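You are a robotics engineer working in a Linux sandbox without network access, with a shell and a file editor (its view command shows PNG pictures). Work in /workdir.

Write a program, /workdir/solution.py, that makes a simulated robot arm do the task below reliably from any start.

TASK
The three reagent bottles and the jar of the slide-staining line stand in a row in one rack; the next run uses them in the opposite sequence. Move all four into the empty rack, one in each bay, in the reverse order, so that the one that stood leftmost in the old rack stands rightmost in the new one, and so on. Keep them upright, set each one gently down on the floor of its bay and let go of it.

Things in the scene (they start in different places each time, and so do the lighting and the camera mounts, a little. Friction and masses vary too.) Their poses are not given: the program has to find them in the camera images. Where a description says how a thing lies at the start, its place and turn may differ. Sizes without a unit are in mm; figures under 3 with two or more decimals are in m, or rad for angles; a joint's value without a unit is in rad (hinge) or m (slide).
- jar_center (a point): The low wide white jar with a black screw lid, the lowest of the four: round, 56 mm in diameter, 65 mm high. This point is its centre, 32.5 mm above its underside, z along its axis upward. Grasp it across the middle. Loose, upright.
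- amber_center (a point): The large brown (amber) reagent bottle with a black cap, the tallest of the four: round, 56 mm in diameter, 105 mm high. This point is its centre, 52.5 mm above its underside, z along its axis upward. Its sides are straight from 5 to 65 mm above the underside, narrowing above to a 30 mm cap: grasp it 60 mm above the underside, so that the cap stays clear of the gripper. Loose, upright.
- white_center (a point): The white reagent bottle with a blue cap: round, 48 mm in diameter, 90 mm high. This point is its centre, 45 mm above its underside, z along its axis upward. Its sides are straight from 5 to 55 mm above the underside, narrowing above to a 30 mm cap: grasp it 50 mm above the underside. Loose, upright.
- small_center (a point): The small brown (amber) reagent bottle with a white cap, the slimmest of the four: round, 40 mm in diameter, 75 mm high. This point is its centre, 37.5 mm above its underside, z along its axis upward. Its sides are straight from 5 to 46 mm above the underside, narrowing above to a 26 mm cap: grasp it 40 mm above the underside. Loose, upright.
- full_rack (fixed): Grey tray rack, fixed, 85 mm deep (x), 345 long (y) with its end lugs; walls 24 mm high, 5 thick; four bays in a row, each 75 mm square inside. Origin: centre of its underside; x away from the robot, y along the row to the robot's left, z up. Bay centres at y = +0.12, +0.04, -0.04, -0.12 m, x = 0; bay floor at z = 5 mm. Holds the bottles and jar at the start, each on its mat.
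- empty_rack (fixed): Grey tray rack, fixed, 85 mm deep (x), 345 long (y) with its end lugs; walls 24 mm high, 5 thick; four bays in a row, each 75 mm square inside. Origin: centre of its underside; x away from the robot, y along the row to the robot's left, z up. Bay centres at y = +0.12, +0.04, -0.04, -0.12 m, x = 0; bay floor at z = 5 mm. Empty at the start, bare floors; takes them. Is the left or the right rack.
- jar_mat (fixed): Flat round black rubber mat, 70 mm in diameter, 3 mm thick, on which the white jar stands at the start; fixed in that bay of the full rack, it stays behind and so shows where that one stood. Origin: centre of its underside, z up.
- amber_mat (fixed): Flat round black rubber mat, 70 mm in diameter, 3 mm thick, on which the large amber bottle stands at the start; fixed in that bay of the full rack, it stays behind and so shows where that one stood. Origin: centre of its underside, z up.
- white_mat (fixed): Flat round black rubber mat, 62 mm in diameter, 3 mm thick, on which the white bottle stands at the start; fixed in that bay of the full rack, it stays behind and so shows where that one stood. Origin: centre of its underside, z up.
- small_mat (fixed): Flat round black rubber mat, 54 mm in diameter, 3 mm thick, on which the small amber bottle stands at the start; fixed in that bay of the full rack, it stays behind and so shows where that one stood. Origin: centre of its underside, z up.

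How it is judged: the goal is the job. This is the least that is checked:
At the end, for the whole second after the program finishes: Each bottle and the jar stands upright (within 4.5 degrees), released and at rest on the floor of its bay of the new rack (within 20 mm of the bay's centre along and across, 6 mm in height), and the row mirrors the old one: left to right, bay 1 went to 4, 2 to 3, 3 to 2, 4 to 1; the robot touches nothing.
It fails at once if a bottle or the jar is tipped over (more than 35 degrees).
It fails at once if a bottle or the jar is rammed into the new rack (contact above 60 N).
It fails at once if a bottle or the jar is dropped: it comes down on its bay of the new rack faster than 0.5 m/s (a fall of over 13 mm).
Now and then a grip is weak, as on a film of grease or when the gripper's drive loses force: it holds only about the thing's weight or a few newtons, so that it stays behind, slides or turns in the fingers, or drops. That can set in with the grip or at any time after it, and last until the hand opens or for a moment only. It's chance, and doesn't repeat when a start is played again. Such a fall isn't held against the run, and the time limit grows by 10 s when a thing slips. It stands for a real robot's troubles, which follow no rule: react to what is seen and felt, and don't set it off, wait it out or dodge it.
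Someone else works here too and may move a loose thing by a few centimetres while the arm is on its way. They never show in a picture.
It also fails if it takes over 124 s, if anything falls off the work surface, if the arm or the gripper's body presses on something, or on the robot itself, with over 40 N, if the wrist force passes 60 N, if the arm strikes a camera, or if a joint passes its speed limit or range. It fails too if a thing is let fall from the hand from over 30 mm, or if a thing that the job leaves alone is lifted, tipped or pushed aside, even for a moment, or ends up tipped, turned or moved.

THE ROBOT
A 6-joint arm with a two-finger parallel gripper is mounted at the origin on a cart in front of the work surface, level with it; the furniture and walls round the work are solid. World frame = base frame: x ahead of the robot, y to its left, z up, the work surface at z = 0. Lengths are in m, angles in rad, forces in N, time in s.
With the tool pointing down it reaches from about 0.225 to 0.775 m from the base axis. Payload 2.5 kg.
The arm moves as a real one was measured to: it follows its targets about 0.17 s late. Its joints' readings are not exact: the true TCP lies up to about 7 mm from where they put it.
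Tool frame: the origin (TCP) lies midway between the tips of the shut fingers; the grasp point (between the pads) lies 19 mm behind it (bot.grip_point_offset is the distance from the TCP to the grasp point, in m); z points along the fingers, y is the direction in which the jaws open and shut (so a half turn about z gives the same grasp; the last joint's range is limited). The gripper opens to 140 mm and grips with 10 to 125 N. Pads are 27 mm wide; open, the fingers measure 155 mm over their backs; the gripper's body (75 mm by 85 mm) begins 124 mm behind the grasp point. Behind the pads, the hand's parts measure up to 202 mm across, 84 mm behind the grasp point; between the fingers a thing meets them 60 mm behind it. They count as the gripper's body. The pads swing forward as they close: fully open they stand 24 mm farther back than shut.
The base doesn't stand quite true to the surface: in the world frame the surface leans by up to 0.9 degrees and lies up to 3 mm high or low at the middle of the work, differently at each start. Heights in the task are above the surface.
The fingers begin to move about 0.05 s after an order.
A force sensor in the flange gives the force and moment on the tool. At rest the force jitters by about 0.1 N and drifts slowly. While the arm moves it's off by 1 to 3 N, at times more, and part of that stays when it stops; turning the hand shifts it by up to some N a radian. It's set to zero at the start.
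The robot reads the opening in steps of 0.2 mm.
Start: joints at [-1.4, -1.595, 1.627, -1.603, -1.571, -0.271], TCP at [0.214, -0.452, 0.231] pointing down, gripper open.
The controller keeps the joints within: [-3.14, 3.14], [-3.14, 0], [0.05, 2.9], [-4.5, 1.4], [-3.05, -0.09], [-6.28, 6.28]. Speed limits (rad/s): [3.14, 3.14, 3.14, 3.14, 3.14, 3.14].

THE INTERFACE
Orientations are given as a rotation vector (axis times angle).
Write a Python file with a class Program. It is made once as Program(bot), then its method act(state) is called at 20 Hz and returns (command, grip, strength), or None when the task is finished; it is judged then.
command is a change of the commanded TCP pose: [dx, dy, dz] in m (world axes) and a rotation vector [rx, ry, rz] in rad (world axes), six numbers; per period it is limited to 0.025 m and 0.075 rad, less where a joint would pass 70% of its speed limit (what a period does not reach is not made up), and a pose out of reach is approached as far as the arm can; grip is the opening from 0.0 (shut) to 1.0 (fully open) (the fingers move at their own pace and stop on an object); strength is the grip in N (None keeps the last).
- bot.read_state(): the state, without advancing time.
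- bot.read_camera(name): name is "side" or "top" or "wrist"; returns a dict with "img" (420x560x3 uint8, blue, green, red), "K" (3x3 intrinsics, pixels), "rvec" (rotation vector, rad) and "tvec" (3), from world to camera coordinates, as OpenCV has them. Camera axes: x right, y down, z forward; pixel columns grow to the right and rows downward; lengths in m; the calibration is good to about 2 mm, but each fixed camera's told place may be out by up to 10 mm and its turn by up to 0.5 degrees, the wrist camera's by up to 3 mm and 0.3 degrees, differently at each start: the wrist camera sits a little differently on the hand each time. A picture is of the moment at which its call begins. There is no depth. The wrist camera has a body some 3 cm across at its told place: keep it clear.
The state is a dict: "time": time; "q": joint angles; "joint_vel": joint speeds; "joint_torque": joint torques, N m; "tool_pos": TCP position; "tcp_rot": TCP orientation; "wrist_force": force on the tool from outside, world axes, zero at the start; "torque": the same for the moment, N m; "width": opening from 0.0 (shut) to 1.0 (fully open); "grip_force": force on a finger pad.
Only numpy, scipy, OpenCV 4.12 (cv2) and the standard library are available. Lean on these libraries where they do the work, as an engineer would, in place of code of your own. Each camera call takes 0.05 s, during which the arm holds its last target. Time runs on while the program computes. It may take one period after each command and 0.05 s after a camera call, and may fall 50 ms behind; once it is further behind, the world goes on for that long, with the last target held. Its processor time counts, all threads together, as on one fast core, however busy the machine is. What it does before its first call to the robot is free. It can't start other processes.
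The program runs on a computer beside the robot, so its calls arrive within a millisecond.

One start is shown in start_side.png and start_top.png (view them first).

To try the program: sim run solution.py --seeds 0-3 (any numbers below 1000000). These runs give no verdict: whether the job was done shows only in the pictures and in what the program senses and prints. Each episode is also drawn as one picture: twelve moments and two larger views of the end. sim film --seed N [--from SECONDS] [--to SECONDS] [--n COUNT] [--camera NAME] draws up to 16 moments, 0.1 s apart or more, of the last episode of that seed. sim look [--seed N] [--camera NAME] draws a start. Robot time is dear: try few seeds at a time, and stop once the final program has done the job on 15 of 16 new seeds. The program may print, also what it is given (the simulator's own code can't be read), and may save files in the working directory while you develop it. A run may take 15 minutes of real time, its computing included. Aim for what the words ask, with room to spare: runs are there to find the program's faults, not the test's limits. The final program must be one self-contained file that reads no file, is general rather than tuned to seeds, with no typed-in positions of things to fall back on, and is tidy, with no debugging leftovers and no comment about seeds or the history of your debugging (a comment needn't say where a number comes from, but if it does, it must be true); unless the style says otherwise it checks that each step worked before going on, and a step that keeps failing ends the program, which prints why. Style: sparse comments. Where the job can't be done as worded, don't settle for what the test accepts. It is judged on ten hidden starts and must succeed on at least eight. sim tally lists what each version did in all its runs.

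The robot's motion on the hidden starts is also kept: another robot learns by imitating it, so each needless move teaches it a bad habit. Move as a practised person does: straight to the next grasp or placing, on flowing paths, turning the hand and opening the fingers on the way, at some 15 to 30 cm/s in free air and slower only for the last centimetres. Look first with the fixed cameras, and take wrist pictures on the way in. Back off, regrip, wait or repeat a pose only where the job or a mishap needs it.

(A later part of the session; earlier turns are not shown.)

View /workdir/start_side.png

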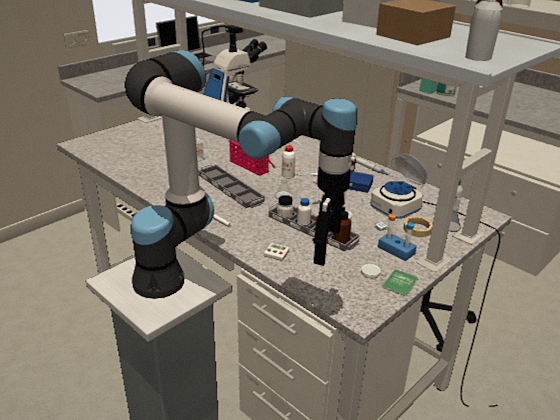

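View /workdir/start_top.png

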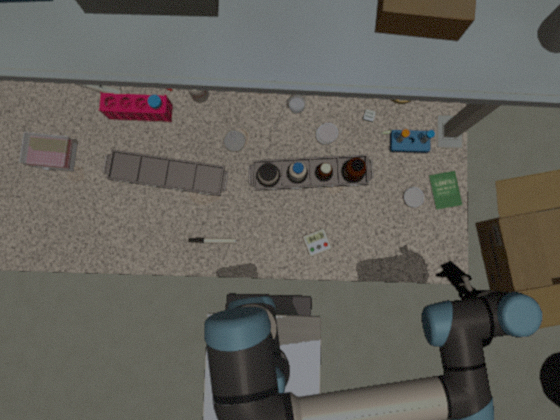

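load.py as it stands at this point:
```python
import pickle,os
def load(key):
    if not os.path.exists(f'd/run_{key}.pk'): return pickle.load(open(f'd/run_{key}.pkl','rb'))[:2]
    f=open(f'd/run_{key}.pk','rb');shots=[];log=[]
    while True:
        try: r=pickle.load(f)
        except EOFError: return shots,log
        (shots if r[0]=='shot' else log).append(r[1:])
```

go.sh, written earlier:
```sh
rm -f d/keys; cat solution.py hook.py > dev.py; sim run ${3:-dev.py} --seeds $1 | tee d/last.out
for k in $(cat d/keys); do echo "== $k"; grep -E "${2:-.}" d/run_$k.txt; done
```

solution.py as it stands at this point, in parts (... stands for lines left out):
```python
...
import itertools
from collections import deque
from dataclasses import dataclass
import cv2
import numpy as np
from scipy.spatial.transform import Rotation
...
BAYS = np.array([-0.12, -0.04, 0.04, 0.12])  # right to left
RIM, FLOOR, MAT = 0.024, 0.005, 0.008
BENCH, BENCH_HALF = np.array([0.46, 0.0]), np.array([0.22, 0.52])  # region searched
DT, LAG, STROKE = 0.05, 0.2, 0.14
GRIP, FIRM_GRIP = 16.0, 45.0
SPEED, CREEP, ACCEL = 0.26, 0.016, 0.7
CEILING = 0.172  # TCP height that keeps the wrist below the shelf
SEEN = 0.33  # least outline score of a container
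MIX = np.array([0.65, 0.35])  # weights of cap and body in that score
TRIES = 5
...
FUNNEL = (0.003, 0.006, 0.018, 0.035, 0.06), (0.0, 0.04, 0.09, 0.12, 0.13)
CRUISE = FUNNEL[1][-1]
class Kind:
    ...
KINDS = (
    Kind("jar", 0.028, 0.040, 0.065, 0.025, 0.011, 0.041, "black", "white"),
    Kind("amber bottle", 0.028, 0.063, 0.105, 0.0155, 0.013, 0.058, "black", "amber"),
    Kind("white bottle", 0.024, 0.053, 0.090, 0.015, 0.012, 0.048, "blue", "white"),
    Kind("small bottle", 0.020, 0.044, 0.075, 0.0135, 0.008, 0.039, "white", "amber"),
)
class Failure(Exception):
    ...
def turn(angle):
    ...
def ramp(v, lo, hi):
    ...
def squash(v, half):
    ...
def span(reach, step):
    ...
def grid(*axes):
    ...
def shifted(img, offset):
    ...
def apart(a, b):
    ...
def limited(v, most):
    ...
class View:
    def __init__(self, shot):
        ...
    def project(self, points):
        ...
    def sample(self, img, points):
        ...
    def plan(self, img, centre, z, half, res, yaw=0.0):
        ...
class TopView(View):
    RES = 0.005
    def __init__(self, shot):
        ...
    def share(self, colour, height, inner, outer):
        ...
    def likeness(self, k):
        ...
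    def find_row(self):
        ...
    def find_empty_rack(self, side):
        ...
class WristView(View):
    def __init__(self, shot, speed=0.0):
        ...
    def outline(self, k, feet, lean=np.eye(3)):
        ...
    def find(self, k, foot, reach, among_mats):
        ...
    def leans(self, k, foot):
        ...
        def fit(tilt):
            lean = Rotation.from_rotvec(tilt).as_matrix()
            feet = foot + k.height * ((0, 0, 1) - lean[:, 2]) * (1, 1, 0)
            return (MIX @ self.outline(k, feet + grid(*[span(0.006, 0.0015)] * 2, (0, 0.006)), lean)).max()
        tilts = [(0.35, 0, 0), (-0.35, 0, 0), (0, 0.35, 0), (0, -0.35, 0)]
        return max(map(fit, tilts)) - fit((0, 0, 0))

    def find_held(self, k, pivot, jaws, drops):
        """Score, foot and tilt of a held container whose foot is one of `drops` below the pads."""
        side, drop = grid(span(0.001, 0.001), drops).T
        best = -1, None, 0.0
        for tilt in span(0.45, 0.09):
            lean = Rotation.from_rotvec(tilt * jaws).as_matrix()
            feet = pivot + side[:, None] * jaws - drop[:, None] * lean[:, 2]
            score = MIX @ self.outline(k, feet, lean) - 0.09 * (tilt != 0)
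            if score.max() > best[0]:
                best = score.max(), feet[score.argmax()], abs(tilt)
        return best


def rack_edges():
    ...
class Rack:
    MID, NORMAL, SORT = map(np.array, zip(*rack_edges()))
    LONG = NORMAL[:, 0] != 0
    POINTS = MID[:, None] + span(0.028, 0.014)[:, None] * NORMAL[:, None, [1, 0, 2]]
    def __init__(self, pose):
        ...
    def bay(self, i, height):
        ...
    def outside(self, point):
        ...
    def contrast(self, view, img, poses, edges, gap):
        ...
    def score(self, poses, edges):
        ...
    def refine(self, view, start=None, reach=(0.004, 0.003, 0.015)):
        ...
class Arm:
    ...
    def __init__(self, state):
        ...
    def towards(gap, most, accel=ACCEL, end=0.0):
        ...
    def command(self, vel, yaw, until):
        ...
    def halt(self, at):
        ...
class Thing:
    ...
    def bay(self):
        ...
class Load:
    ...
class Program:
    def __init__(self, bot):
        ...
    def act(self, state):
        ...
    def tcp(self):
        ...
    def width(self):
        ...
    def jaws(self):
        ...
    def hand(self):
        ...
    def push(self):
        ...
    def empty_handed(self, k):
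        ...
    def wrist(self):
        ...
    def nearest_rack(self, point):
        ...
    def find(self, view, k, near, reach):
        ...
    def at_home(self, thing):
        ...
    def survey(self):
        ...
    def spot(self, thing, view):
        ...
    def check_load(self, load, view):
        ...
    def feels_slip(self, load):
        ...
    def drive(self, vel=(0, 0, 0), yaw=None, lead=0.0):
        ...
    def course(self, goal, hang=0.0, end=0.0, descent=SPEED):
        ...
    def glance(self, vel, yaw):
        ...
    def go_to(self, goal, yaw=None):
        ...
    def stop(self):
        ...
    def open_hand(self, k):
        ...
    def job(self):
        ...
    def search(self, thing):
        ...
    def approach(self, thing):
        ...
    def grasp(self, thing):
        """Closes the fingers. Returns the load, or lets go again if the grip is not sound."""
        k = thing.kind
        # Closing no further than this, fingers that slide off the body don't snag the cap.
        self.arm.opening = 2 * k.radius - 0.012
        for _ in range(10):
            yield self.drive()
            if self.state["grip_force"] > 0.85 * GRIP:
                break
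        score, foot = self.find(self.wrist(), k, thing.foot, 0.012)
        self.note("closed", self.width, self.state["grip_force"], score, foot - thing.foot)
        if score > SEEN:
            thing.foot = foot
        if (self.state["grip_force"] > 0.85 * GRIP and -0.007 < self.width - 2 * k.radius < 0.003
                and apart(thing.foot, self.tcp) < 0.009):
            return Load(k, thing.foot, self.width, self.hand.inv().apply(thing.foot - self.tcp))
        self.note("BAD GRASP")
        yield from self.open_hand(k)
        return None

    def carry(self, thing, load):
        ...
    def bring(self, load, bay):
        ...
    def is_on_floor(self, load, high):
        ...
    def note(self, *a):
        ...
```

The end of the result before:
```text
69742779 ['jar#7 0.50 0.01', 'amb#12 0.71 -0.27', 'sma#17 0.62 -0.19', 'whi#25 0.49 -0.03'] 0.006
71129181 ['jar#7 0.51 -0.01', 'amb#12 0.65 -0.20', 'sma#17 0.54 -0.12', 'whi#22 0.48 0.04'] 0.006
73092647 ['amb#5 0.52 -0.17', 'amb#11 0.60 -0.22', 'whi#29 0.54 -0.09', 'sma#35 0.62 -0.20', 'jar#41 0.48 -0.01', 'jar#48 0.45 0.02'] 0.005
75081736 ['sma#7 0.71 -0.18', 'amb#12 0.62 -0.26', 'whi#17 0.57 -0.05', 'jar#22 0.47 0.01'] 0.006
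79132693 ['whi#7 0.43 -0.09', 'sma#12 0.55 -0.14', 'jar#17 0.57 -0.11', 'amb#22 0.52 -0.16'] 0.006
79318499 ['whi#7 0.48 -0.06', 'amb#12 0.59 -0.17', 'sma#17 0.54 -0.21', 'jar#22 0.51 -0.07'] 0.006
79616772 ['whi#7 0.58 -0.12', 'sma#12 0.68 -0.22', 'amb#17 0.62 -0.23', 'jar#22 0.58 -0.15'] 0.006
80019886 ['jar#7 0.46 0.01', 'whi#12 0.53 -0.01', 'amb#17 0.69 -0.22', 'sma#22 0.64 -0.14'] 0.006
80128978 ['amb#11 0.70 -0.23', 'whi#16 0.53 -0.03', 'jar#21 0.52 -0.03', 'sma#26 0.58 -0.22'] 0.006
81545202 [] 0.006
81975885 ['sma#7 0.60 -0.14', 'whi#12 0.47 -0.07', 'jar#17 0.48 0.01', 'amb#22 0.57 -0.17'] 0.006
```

```bash
cd /workdir; python3 - <<'E'
s=open('solution.py').read()
a=s.index("    def leans");b=s.index("    def find_held");s=s[:a]+s[b:]
s=s.replace('''        if score > SEEN:
            thing.foot = foot
        if (self.state["grip_force"] > 0.85 * GRIP and -0.007 < self.width - 2 * k.radius < 0.003
                and apart(thing.foot, self.tcp) < 0.009):
            return Load(k, thing.foot, self.width, self.hand.inv().apply(thing.foot - self.tcp))
''','''        firm = self.state["grip_force"] > 0.85 * GRIP and -0.007 < self.width - 2 * k.radius < 0.003
        if firm and score > SEEN and apart(foot, self.tcp) < 0.009:
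            return Load(k, foot, self.width, self.hand.inv().apply(foot - self.tcp))
''')
open('solution.py','w').write(s)
E
(cat solution.py hook.py inject.py; echo "FAULTS=[None,'rimx','rim',None]") > dev2.py; bash go.sh 100 'INJ|SLIP|load|placed|touch|SEARCH|outc|BAD|BUMP|closed|new' dev2.py
python3 - <<'E'
from load import load
import numpy as np
_,log=load(81545202);t=np.array([l[0]['time'] for l in log]);p=np.array([l[0]['tool_pos'] for l in log])
v=np.linalg.norm(np.diff(p,axis=0),axis=1)/np.diff(t)
print(' '.join('%d'%round(x*100) for x in v[t[1:]<14]))
E
```

```bash
cd /workdir; sed -n '195,700p' solution.py
```

```text
seed 100: ran (39.32 s, 0.07 s of it while the program computed)
  peaks (forces smoothed over 0.04 s; joint_speed as a share of its limit): {'wrist_N': 43.41, 'joint_speed': 0.39}
  printed:
    key 81545202
seed 100 drawn, picture: /workdir/pics/film_30_100.png
1 run
== 81545202
3.77 #3 closed 0.0385 16.9600 0.5402 [-1.5  0.   0. ]
5.27 #4 new [ 445.2 -273.1    4.   166.1] [83. 14.]
5.47 #5 new [ 445.1 -274.9    4.   163.1] [88. 34.]
5.72 #6 new [ 445.5 -272.9    6.   169.1] [95. 57.]
5.72 #6 load 0.4036 [0. 0. 1.] 0.0000 0.0385 16.5020
7.32 #6 touch -0.0045 12.0036
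7.32 #6 outcome down
7.47 #7 placed 0.5959 [ 2.  -1.4  0. ]
7.47 #7 new [ 445.5 -272.9    6.   169.1] [98. 55.]
10.37 #10 closed 0.0530 16.2425 0.5537 [-1.5 -0.5  0. ]
10.57 #10 SLIP -0.0003 16.0374
10.82 #11 load 0.5233 [ -0.  -0. -12.] 0.0000 0.0506 47.7544
10.82 #11 outcome slipping
10.97 #11 touch 0.0001 4.6058
10.97 #11 outcome down
11.12 #12 placed 0.5492 [ 59.  461.4   0. ]
11.77 #14 closed 0.0528 15.9812 0.5641 [-1.  0.  0.]
13.97 #15 load 0.5207 [ 0. -0.  0.] 0.0000 0.0528 16.2348
14.72 #15 touch 0.0157 25.0763
14.82 #16 load 0.4803 [-1. -0.  2.] 0.0000 0.0528 26.8685
14.82 #16 outcome blocked
15.57 #16 SLIP 0.0000 22.0788
15.82 #17 load 0.5003 [-0.  0.  1.] 0.0000 0.0513 52.5941
15.92 #18 new [ 444.8 -273.     2.   163.1] [96. 61.]
15.92 #18 load 0.4990 [ 0. -0.  1.] 0.0000 0.0513 52.5936
16.22 #19 load 0.4907 [-1. -0. -0.] 0.0000 0.0513 52.6343
16.62 #20 load 0.4465 [ 0. -0.  1.] 0.0000 0.0513 52.5903
17.02 #21 load 0.4547 [-1.  0.  0.] 0.0000 0.0513 52.5887
17.97 #21 touch 0.0018 17.2391
17.97 #21 outcome down
18.12 #22 placed 0.5432 [0.7 0.4 0. ]
18.12 #22 new [ 445.  -272.4    5.   166.1] [98. 59.]
21.47 #25 closed 0.0547 15.5975 0.5504 [-0.5  0.5  0. ]
24.17 #26 load 0.4988 [-0. -0.  0.] 0.0000 0.0547 16.1882
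24.97 #26 touch 0.0126 5.3310
25.07 #27 load 0.1347 [-0.  14.6  2.7] 0.3600 0.0547 16.6054
25.07 #27 outcome blocked
25.87 #28 new [ 444.8 -273.     3.   166.1] [95. 66.]
25.87 #28 load 0.1806 [-0.  0. -2.] 0.0000 0.0547 16.2469
27.47 #28 touch 0.0015 4.0756
27.47 #28 outcome down
27.62 #29 placed 0.4748 [-0.2  0.3  0. ]
27.62 #29 new [ 445.3 -273.4    8.   160.1] [99. 60.]
31.67 #32 closed 0.0465 16.3124 0.6641 [-1. -1.  0.]
32.92 #32 SLIP 0.0003 12.5481
32.97 #33 load 0.6054 [ 0. -0.  1.] 0.0000 0.0470 8.1155
33.37 #34 load 0.5286 [ 1. -0. -2.] 0.0000 0.0445 48.7867
33.77 #35 load 0.4388 [ 1. -0. -3.] 0.0000 0.0445 48.7949
34.17 #36 load 0.4381 [-0.  0. -4.] 0.0000 0.0445 48.7960
34.52 #37 load 0.4762 [ 0.  0. -3.] 0.0000 0.0445 48.7955
34.92 #38 load 0.5197 [-0.  0. -2.] 0.0000 0.0445 48.7957
35.07 #39 load 0.5764 [-0.  0. -2.] 0.0000 0.0445 48.7951
35.27 #40 load 0.5331 [ 0. -0. -2.] 0.0000 0.0445 48.7943
35.67 #41 load 0.5591 [-0. -0. -3.] 0.0000 0.0445 48.7927
36.02 #42 load 0.5741 [ 0. -0. -3.] 0.0000 0.0445 48.7920
37.07 #42 touch 0.0026 8.3998
37.07 #42 outcome down
37.22 #43 placed 0.5385 [ 0.7 -0.6  0. ]
0 1 3 6 10 14 18 21 23 24 25 26 26 26 26 26 26 26 26 26 26 26 26 26 26 26 26 26 27 27 27 27 27 27 27 27 27 27 27 27 27 27 27 27 27 27 27 27 27 27 26 24 23 19 20 19 18 19 21 18 18 15 13 10 7 4 3 2 1 0 0 0 1 5 9 14 18 21 23 24 23 22 21 22 23 25 25 26 26 26 26 26 26 26 26 26 26 26 26 26 27 23 23 22 19 21 23 25 20 20 17 14 11 8 6 4 3 2 2 2 2 2 2 2 2 2 2 2 2 2 2 2 2 2 2 2 2 2 1 1 1 1 2 6 9 14 18 20 21 21 21 22 24 25 26 26 26 26 26 26 26 26 26 26 26 26 26 26 26 26 26 26 26 26 26 26 25 24 22 18 14 14 17 17 19 18 15 12 10 7 5 3 2 1 0 1 0 1 5 9 8 2 1 0 0 0 1 1 0 0 1 2 5 5 4 3 2 1 1 1 0 1 5 9 14 18 21 23 24 23 21 21 22 23 25 25 26 26 26 26 26 26 26 26 26 26 26 26 26 26 26 26 26 26 26 26 26 26 26 26 26 26 26
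```

```text
        hand = lum < 0.13 * np.median(lum[:clear:4, ::4])
        hand[:clear] = False
        hand = cv2.dilate(hand.astype(np.uint8), np.ones((7, 7))) > 0
        grain = np.maximum(cv2.cornerMinEigenVal(light, 5, 3), 0)
        grain = squash(grain, 0.2 * np.median(grain[:clear:4, ::4]) + 1e-12)
        self.grey, self.grain = (np.where(hand, np.float32(np.nan), m) for m in (light, grain))

    def outline(self, k, feet, lean=np.eye(3)):
        """How well the outlines of a container's cap and body show, for each foot point."""
        discs = [(k.height - 0.001, k.cap_radius, True), (k.height - k.cap_depth, k.cap_radius, True),
                 (k.shoulder, k.radius, False), (0.004, k.radius, False)]
        a = np.linspace(0, 2 * np.pi, 48, endpoint=False)
        out = np.c_[np.cos(a), np.sin(a), 0 * a]
        eye = (self.eye - feet.mean(0)) @ lean
        steps = {True: [], False: []}
        for z, r, is_cap in discs:
            p = out * r + (0, 0, z)
            seen = np.ones(len(p), bool)
            for z2, r2, is_cap2 in discs:
                if z2 != z and is_cap2 >= is_cap:
                    q = p + (eye - p) * (z2 - z) / (eye[2] - z)
                    seen &= np.hypot(q[:, 0], q[:, 1]) > r2
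            if seen.any():
                img, p = self.colour[k.cap if is_cap else k.body], feet[:, None] + p[seen] @ lean.T
                d = 0.0012 * out[seen] @ lean.T
                steps[is_cap].append(self.sample(img, p - d) - self.sample(img, p + d))
        return np.array([squash(np.nan_to_num(np.hstack(part)), 0.3).mean(1).clip(0)
                         for part in steps.values()])

    def find(self, k, foot, reach, among_mats):
        """Score and foot of an upright container. A bare mat would pass for a black cap."""
        for r, step in ((reach, 0.002), (0.002, 0.0005)):
            feet = foot + grid(span(r, step), span(r, step), [0])
            cap, body = self.outline(k, feet)
            score = np.sqrt(cap * body) if among_mats else MIX @ (cap, body)
            foot = feet[score.argmax()]
        return score.max(), foot

    def find_held(self, k, pivot, jaws, drops):
        """Score, foot and tilt of a held container whose foot is one of `drops` below the pads."""
        side, drop = grid(span(0.001, 0.001), drops).T
        best = -1, None, 0.0
        for tilt in span(0.45, 0.09):
            lean = Rotation.from_rotvec(tilt * jaws).as_matrix()
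            feet = pivot + side[:, None] * jaws - drop[:, None] * lean[:, 2]
            score = MIX @ self.outline(k, feet, lean) - 0.09 * (tilt != 0)
            if score.max() > best[0]:
                best = score.max(), feet[score.argmax()], abs(tilt)
        return best


def rack_edges():
    """Short straight edges of a rack: middle, direction to the lighter side, and sort."""
    for y in BAYS:
        for out in np.array([(1, 0, 0), (-1, 0, 0), (0, 1, 0), (0, -1, 0)]):
            yield (0, y, RIM) + 0.0375 * out, out, "inner"
            yield (0, y, FLOOR) + 0.0375 * out, -out, "foot"
            if out[0] or abs(y + 0.04 * out[1]) > 0.15:
                yield (0, y, RIM) + 0.0425 * out, out, "outer"


class Rack:
    MID, NORMAL, SORT = map(np.array, zip(*rack_edges()))
    LONG = NORMAL[:, 0] != 0
    POINTS = MID[:, None] + span(0.028, 0.014)[:, None] * NORMAL[:, None, [1, 0, 2]]

    def __init__(self, pose):
        self.pose = self.guess = pose
        self.views = deque(maxlen=3)
        self.known = False

    def bay(self, i, height):
        return self.pose[:3] + np.r_[turn(self.pose[3]) @ (0, BAYS[i]), height]

    def outside(self, point):
        return np.max(np.abs(turn(-self.pose[3]) @ (point - self.pose[:3])[:2]) - (0.04, 0.16))

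    def contrast(self, view, img, poses, edges, gap):
        p, n = self.POINTS[edges], gap * self.NORMAL[edges, None]
        x, y, z = np.stack([p + n, p - n]).reshape(-1, 3).T
        c, s = np.cos(poses[:, 3:]), np.sin(poses[:, 3:])
        world = np.stack([c * x - s * y, s * x + c * y, 0 * c + z], -1) + poses[:, None, :3]
        sides = view.sample(img, world).reshape(len(poses), 2, *p.shape[:2])
        return sides[:, 0] - sides[:, 1]

    def score(self, poses, edges):
        """Evidence for each pose, and the number of edges in sight."""
        total, count, mean = 0, 0, poses.mean(0)
        for view in self.views:
            weight = view.weight / np.mean([v.weight for v in self.views])
            eye = turn(-mean[3]) @ (view.eye - mean[:3])[:2]
            facing = ((eye - self.MID[:, :2]) * self.NORMAL[:, :2]).sum(1) > 0.04
            use = edges & ((self.SORT != "foot") | facing)
            step = self.contrast(view, view.grey, poses, use, 0.0012)
            count += weight * np.isfinite(step).mean(2).sum(1)
            step = squash(np.nan_to_num(step), 0.03).mean(2)
            either_way = np.where(self.SORT[use] == "outer", 1, 0.3)
            total += weight * np.maximum(step, -either_way * step).sum(1)
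            # The bench is speckled and the rack smooth, which tells a wall from its shadow.
            sides = edges & self.LONG & (self.SORT == "outer")
            if sides.any():
                grain = self.contrast(view, view.grain, poses, sides, 0.004)
                total += 2 * weight * np.nan_to_num(grain).mean(2).sum(1)
        return total - 0.2 * ((poses[:, 2] - 0.005) / 0.006) ** 2, count

    def refine(self, view, start=None, reach=(0.004, 0.003, 0.015)):
        """Fits the pose to the latest views, searching round `start` in x, y and yaw."""
        self.views.append(view)
        pose = self.pose if start is None else start
        # Heights are tried along the line of sight, where they trade least against x and y.
        rays = [v.eye - self.pose[:3] for v in self.views]
        side, along = turn(-pose[3]) @ np.mean(rays, 0)[:2] / np.mean(rays, 0)[2]
        scans = [(grid(span(reach[0], 0.002), [0], [0], span(reach[2], 0.015)), self.LONG),
                 (grid([0], span(reach[1], 0.0012), span(0.012, 0.003), [0]), ~self.LONG),
                 (grid(span(0.001, 0.001), span(0.006, 0.0015), span(0.009, 0.003), [0]), True)]
        scans += [(grid(*[(-1, 0, 1)] * 4) * (0.001, 0.001, 0.002, 0.006) * size, True) for size in (1, 0.5)]
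        for moves, edges in scans:
            moves[:, 0] += moves[:, 2] * side
            moves[:, :2] = moves[:, :2] @ turn(pose[3]).T
            score, count = self.score(pose + moves, edges)
            best = score.argmax()
            pose = pose + moves[best]
        self.quality = score[best] / max(count[best], 12), count[best]
        if score[best] > 0.6 * max(count[best], 12):
            self.pose = pose
            self.known |= count[best] > 20


class Arm:
    """Steers the commanded pose, pointing down, with limited speed and acceleration."""

    def __init__(self, state):
        x_axis = Rotation.from_rotvec(state["tcp_rot"]).apply((1, 0, 0))
        self.pos = np.array(state["tool_pos"], float)
        self.yaw = np.arctan2(x_axis[0], -x_axis[1])  # 0: jaws along x, camera on the right
        self.vel, self.yaw_rate = np.zeros(3), 0.0
        self.opening, self.strength = STROKE, GRIP
        self.clock = None

    @staticmethod
    def towards(gap, most, accel=ACCEL, end=0.0):
        """The velocity from which it can still brake to the speed `end` within the gap."""
        d, ease = np.linalg.norm(gap), accel * DT
        return gap / (d + 1e-12) * min(most, np.sqrt(2 * accel * d + (ease + end) ** 2) - ease)

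    def command(self, vel, yaw, until):
        dt = DT if self.clock is None else np.clip(until - self.clock, DT / 2, 1.5 * DT)
        self.clock = until
        self.vel[:2] += limited(vel[:2] - self.vel[:2], 1.3 * ACCEL * dt)
        self.vel[2] += np.clip(vel[2] - self.vel[2], -1.5 * ACCEL * dt, 1.5 * ACCEL * dt)
        self.yaw_rate += np.clip(self.towards(yaw - self.yaw, 0.8, 2.0) - self.yaw_rate, -3 * dt, 3 * dt)
        move, spin = limited(self.vel * dt, 0.024), self.yaw_rate * dt
        self.pos += move
        self.yaw += spin
        return np.r_[move, 0, 0, spin], self.opening / STROKE, self.strength

    def halt(self, at):
        """Takes back the part of the command that the lagging arm has not reached."""
        move = limited(at - self.pos, 0.024)
        self.pos += move
        self.vel[:], self.yaw_rate, self.clock = 0, 0.0, None
        return np.r_[move, 0, 0, 0], self.opening / STROKE, self.strength


@dataclass(eq=False)
class Thing:
    kind: Kind
    start: int
    foot: np.ndarray = None
    missing: bool = False
    tries: int = 0

    @property
    def bay(self):
        return len(BAYS) - 1 - self.start


@dataclass
class Load:
    """A container in the hand. `foot` leads from the TCP to its foot, in the hand's frame."""
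    kind: Kind
    origin: np.ndarray
    width: float
    foot: np.ndarray
    shift: tuple = (0, 0, 0)
    tilt: float = 0.0
    slipped: bool = False
    knocked: bool = False


class Program:
    def __init__(self, bot):
        self.bot = bot
        self.state = bot.read_state()
        self.arm = Arm(self.state)
        self.forces = deque(maxlen=8)
        self.old = self.new = None
        self.steps = self.job()

    def act(self, state):
        self.state = state
        self.forces.append(state["wrist_force"][2])
        try:
            return next(self.steps, None)
        except Failure as why:
            print("Stopped:", why)
            return None

    # Sensing

    @property
    def tcp(self):
        return np.asarray(self.state["tool_pos"])

    @property
    def width(self):
        return self.state["width"] * STROKE

    @property
    def jaws(self):
        return Rotation.from_rotvec(self.state["tcp_rot"]).apply((0, -1, 0))

    @property
    def hand(self):
        return Rotation.from_rotvec((0, 0, np.arctan2(self.jaws[1], self.jaws[0])))

    def push(self):
        """Recent rise of the upward force on the hand."""
        return self.forces[-1] - np.median(list(self.forces)[:4])

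    def empty_handed(self, k):
        return self.state["grip_force"] < 1 and self.width < 2 * k.radius - 0.008

    def wrist(self):
        self.state = self.bot.read_state()
        return WristView(self.bot.read_camera("wrist"), apart(self.arm.pos, self.tcp) / LAG)

    def nearest_rack(self, point):
        return min(self.old, self.new, key=lambda rack: rack.outside(point))

    def find(self, view, k, near, reach):
        """Score and foot of a container standing on whatever is there near the given place."""
        rack = self.nearest_rack(near)
        ground = MAT * (self.old.outside(near) < 0) + FLOOR * (self.new.outside(near) < 0)
        return view.find(k, np.r_[near[:2], rack.pose[2] + ground], reach, self.old.outside(near) < reach)

    def at_home(self, thing):
        play = min(0.016, 0.04 - thing.kind.radius)
        return apart(thing.foot, self.new.bay(thing.bay, 0)) < play

    def survey(self):
        for _ in range(3):
            top = TopView(self.bot.read_camera("top"))
            row_score, old, order = top.find_row()
            rack_score, new = top.find_empty_rack(-np.sign(old[1]))
            self.note("survey", row_score, rack_score, old, new, [k.name for k in order])
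            if row_score > 0.5 and rack_score > 0.6:
                self.old, self.new = Rack(old), Rack(new)
                return [Thing(kind, i) for i, kind in enumerate(order)]
        raise Failure("the top camera does not show the filled rack and the empty one")

    def spot(self, thing, view):
        """Updates where the thing stands, and with it the old rack."""
        score, foot = self.find(view, thing.kind, thing.foot, 0.036)
        self.note("spot", thing.kind.name, score, foot - thing.foot)
        if score < SEEN:
            return False
        if thing.tries == 1:
            if thing.start == 0:
                shift = foot - self.old.bay(0, 0)
                self.old.refine(view, self.old.pose + (*shift[:2], 0, 0), (0.012, 0.006, 0.06))
            else:
                self.old.refine(view)
            self.note("old", self.old.pose, self.old.quality)
        thing.foot = self.find(view, thing.kind, foot, 0.004)[1]
        return True

    def check_load(self, load, view):
        """Measures how the load has slid or turned since it was grasped."""
        pivot = self.tcp + self.hand.apply((*load.foot[:2], self.bot.grip_point_offset))
        slides = np.arange(-0.008, 0.045, 0.001) if load.slipped or not load.knocked else span(0.003, 0.001)
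        drops = self.bot.grip_point_offset - load.foot[2] + slides
        score, foot, tilt = view.find_held(load.kind, pivot, self.jaws, drops)
        shift = self.hand.inv().apply(foot - self.tcp) - load.foot
        self.note("load", score, shift, tilt, self.width, self.state["grip_force"])
        if score < SEEN - 0.1:
            return
        if tilt > 0.15:
            load.shift, load.tilt = shift - (0, 0, load.kind.radius * np.sin(tilt)), tilt
        else:
            load.shift, load.tilt = (0, 0, shift[2] if shift[2] < -0.004 else 0), 0.0

    def feels_slip(self, load):
        return abs(self.width - load.width) > 0.0003 or abs(self.state["grip_force"] - GRIP) > 2.5

    # Moving

    def drive(self, vel=(0, 0, 0), yaw=None, lead=0.0):
        until = self.bot.read_state()["time"] + DT + lead
        return self.arm.command(np.asarray(vel, float), self.arm.yaw if yaw is None else yaw, until)

    def course(self, goal, hang=0.0, end=0.0, descent=SPEED):
        """Velocity for going up, over and down to the goal, with a load `hang` below the TCP."""
        arm = self.arm
        d = apart(goal, arm.pos)
        bench = max(self.old.pose[2], self.new.pose[2])
        least = np.interp(d, *FUNNEL)
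        z = goal[2]
        if least > 0:
            glide = min(arm.pos[2], bench + CRUISE + 0.3 * (d - 0.06)) if d > 0.06 else z
            z = max(z, glide, bench + min(least + hang, CEILING))
        clear = least == 0 or arm.pos[2] - hang - bench > min(least - 0.02, 0.065)
        rise = arm.towards(z - arm.pos[2], SPEED, end=0.0 if least else end)
        vel = np.r_[arm.towards((goal - arm.pos)[:2] * clear, SPEED), max(rise, -descent)]
        return limited(vel, 1.1 * SPEED)

    def glance(self, vel, yaw):
        """Takes a wrist picture on the move, commanding ahead to bridge the pause."""
        yield self.drive(vel, yaw, DT / 2)
        return self.wrist()

    def go_to(self, goal, yaw=None):
        while np.linalg.norm(goal - self.tcp) > 0.004:
            yield self.drive(self.course(goal), yaw)

    def stop(self):
        at = self.tcp + 0.5 * (self.arm.pos - self.tcp)
        for _ in range(5):
            yield self.arm.halt(at)

    def open_hand(self, k):
        self.arm.opening, self.arm.strength = 2 * k.radius + 0.036, GRIP
        yield self.arm.halt(self.tcp)
        for i in range(30):
            if self.width > 2 * k.radius + 0.014:
                return
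            yield self.drive((0, 0, CREEP * (i > 8)))  # rising frees a fingertip from the rim
        raise Failure("the gripper does not open")

    # The job

    def job(self):
        # Working from the right keeps the wrist camera's side of both racks free.
        todo, done = deque(self.survey()), []
        while todo:
            thing = todo[0]
            if thing.foot is None:
                thing.foot = self.old.bay(thing.start, MAT)
            if thing.missing:
                yield from self.search(thing)
            if self.at_home(thing):
                done.append(todo.popleft())
                continue
            thing.tries += 1
            if thing.tries > TRIES:
                raise Failure(f"the {thing.kind.name} is not in its bay after {TRIES} tries")
            load = (yield from self.grasp(thing)) if (yield from self.approach(thing)) else None
            if load:
                yield from self.carry(thing, load)
            if load and thing.missing:  # its fall may have disturbed those already placed
                for other in [t for t in done if apart(t.foot, thing.foot) < 0.1]:
                    other.missing = True
                    done.remove(other)
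                    todo.insert(1, other)
        yield from self.go_to(np.r_[self.arm.pos[:2], self.new.pose[2] + CRUISE])

    def search(self, thing):
        """Looks for a thing round the place where it was last known to be."""
        k = thing.kind
        for shift in (None, 0.0, 0.09, -0.07):
            if shift is not None:
                yield from self.go_to(np.r_[thing.foot[:2] + (0, shift), self.new.pose[2] + CEILING])
            elif apart(self.tcp, thing.foot) > 0.03:
                continue
            view = self.wrist()
            tiles = [(0, 0, 0)] if shift is None else grid(span(0.06, 0.06), span(0.06, 0.06) + shift, [0])
            finds = [self.find(view, k, thing.foot + tile, 0.032) for tile in tiles]
            foot = max(finds, key=lambda find: find[0])[1]
            score, foot = self.find(view, k, foot, 0.006)
            self.note("SEARCH", shift, score, foot - thing.foot)
            if score > SEEN + 0.1:
                thing.foot, thing.missing = foot, False
                return
        raise Failure(f"the {k.name} is not to be seen standing: it has tipped over or is gone")

    def approach(self, thing):
        """Brings the open fingers round the thing. Returns whether that worked."""
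        arm, k = self.arm, thing.kind
        above = k.grasp - self.bot.grip_point_offset
        seen, checked, misses = False, False, 0
        while True:
            goal = thing.foot + (0, 0, above)
            far, high = apart(goal, self.tcp), self.tcp[2] - goal[2]
            if seen and far + abs(high) < 0.005:
                return True
            if self.tcp[2] > 0.08:
                arm.opening = 2 * k.radius + 0.036
            wait = (0, 0, min(k.height + 0.01 - above, max(high, 0)) * (not seen))
            vel, yaw = self.course(goal + wait), self.nearest_rack(goal).pose[3]
            if far < 0.055 and not seen:
                seen = self.spot(thing, (yield from self.glance(vel, yaw)))
                checked, misses = high < 0.06, misses + (not seen)
                if misses > 5:
                    thing.missing = True
                    return False
            elif seen and not checked and far + high < 0.1:
                checked = True
                self.spot(thing, (yield from self.glance(vel, yaw)))
            elif far < 0.02 and self.push() > 12:
                self.note("BUMP")
                yield arm.halt(self.tcp + (0, 0, 0.01))
                yield from self.go_to(np.r_[arm.pos[:2], CRUISE])
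                thing.missing = True
                return False
            else:
                yield self.drive(vel, yaw)

    def grasp(self, thing):
        """Closes the fingers. Returns the load, or lets go again if the grip is not sound."""
        k = thing.kind
        # Closing no further than this, fingers that slide off the body don't snag the cap.
        self.arm.opening = 2 * k.radius - 0.012
        for _ in range(10):
            yield self.drive()
            if self.state["grip_force"] > 0.85 * GRIP:
                break
        score, foot = self.find(self.wrist(), k, thing.foot, 0.012)
        self.note("closed", self.width, self.state["grip_force"], score, foot - thing.foot)
        firm = self.state["grip_force"] > 0.85 * GRIP and -0.007 < self.width - 2 * k.radius < 0.003
        if firm and score > SEEN and apart(foot, self.tcp) < 0.009:
            return Load(k, foot, self.width, self.hand.inv().apply(foot - self.tcp))
        self.note("BAD GRASP")
        yield from self.open_hand(k)
        return None

    def carry(self, thing, load):
        """Takes the load to its bay, or back down if it slips as it is lifted, and lets go."""
        bay = thing.bay
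        for _ in range(4):
            outcome = yield from self.bring(load, bay)
            self.note("outcome", outcome)
            if outcome == "slipping":
                bay = None
            elif outcome == "blocked":
                yield from self.go_to(self.tcp + (0, 0, 0.08))
                bay, self.new.known = thing.bay, False
            else:
                break
        else:
            raise Failure(f"something is in the way of the {thing.kind.name} in its bay")
        if outcome == "lost":
            thing.foot, thing.missing = self.tcp, True
            yield from self.stop()
            yield from self.open_hand(thing.kind)
            return
        yield from self.open_hand(thing.kind)
        view = self.wrist()
        score, foot = self.find(view, thing.kind, self.tcp, 0.02)
        self.note("placed", score, foot - self.new.bay(thing.bay, FLOOR))
        thing.foot, thing.missing = (foot, False) if score > SEEN else (self.tcp, True)
        if bay:  # the bays still to fill are in full view
            self.new.refine(view)
            self.note("new", self.new.pose, self.new.quality)

    def bring(self, load, bay):
        """Moves the load onto the floor of a new bay or, if `bay` is None, back to its origin.

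        Returns "down", "blocked", "slipping" (as it is lifted) or "lost".
        """
        arm, k = self.arm, load.kind
        sure = bay is None or self.new.known
        looks = deque([0.09] if sure else [0.03] if self.new.views else [0.13, 0.06, 0.015])
        looked, misses = self.state["time"], 0
        while True:
            floor = load.origin if bay is None else self.new.bay(bay, FLOOR)
            foot = self.hand.apply(load.foot + load.shift)
            goal = floor - foot
            far, high, ordered = apart(goal, self.tcp), self.tcp[2] - goal[2], arm.pos[2] - goal[2]
            ready = sure or self.new.known
            slow = 0.1 if not ready else 0.009 if sure and not load.slipped else 0.013
            creeping = ready and far < 0.01 and ordered < slow + 0.001
            descent = np.interp(ordered, (0.025, 0.08), (0.025, SPEED)) if load.slipped else SPEED
            vel = self.course(goal + (0, 0, slow), -foot[2], CREEP, descent)
            if creeping:
                vel = np.r_[arm.towards((goal - arm.pos)[:2], CREEP), -CREEP]
            yaw = self.new.pose[3] if bay is not None and self.tcp[2] + foot[2] > 0.04 else None

            if self.empty_handed(k):
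                return "lost"
            # A weak grip lets the fingers slide down without a noticeable force.
            if far < 0.02 and (self.push() > (3.5 if high < 0.016 else 8) or high < -0.014):
                self.note("touch", high, self.push())
                return "down" if high < 0.006 or (yield from self.is_on_floor(load, high)) else "blocked"
            if not load.slipped and self.feels_slip(load):
                self.note("SLIP", self.width - load.width, self.state["grip_force"])
                load.slipped, arm.strength, looked = True, FIRM_GRIP, -np.inf
                lifting = apart(arm.pos, load.origin) < 0.02 < far
                if lifting or far < 0.03:
                    yield from self.stop()
                    self.check_load(load, self.wrist())
                    looked = self.state["time"]
                    if lifting and (np.any(load.shift) or self.state["grip_force"] < 0.8 * FIRM_GRIP):
                        return "slipping"
            elif looks and far < looks[0] and high > 0.05:
                looks.popleft()
                view = yield from self.glance(vel, yaw)
```

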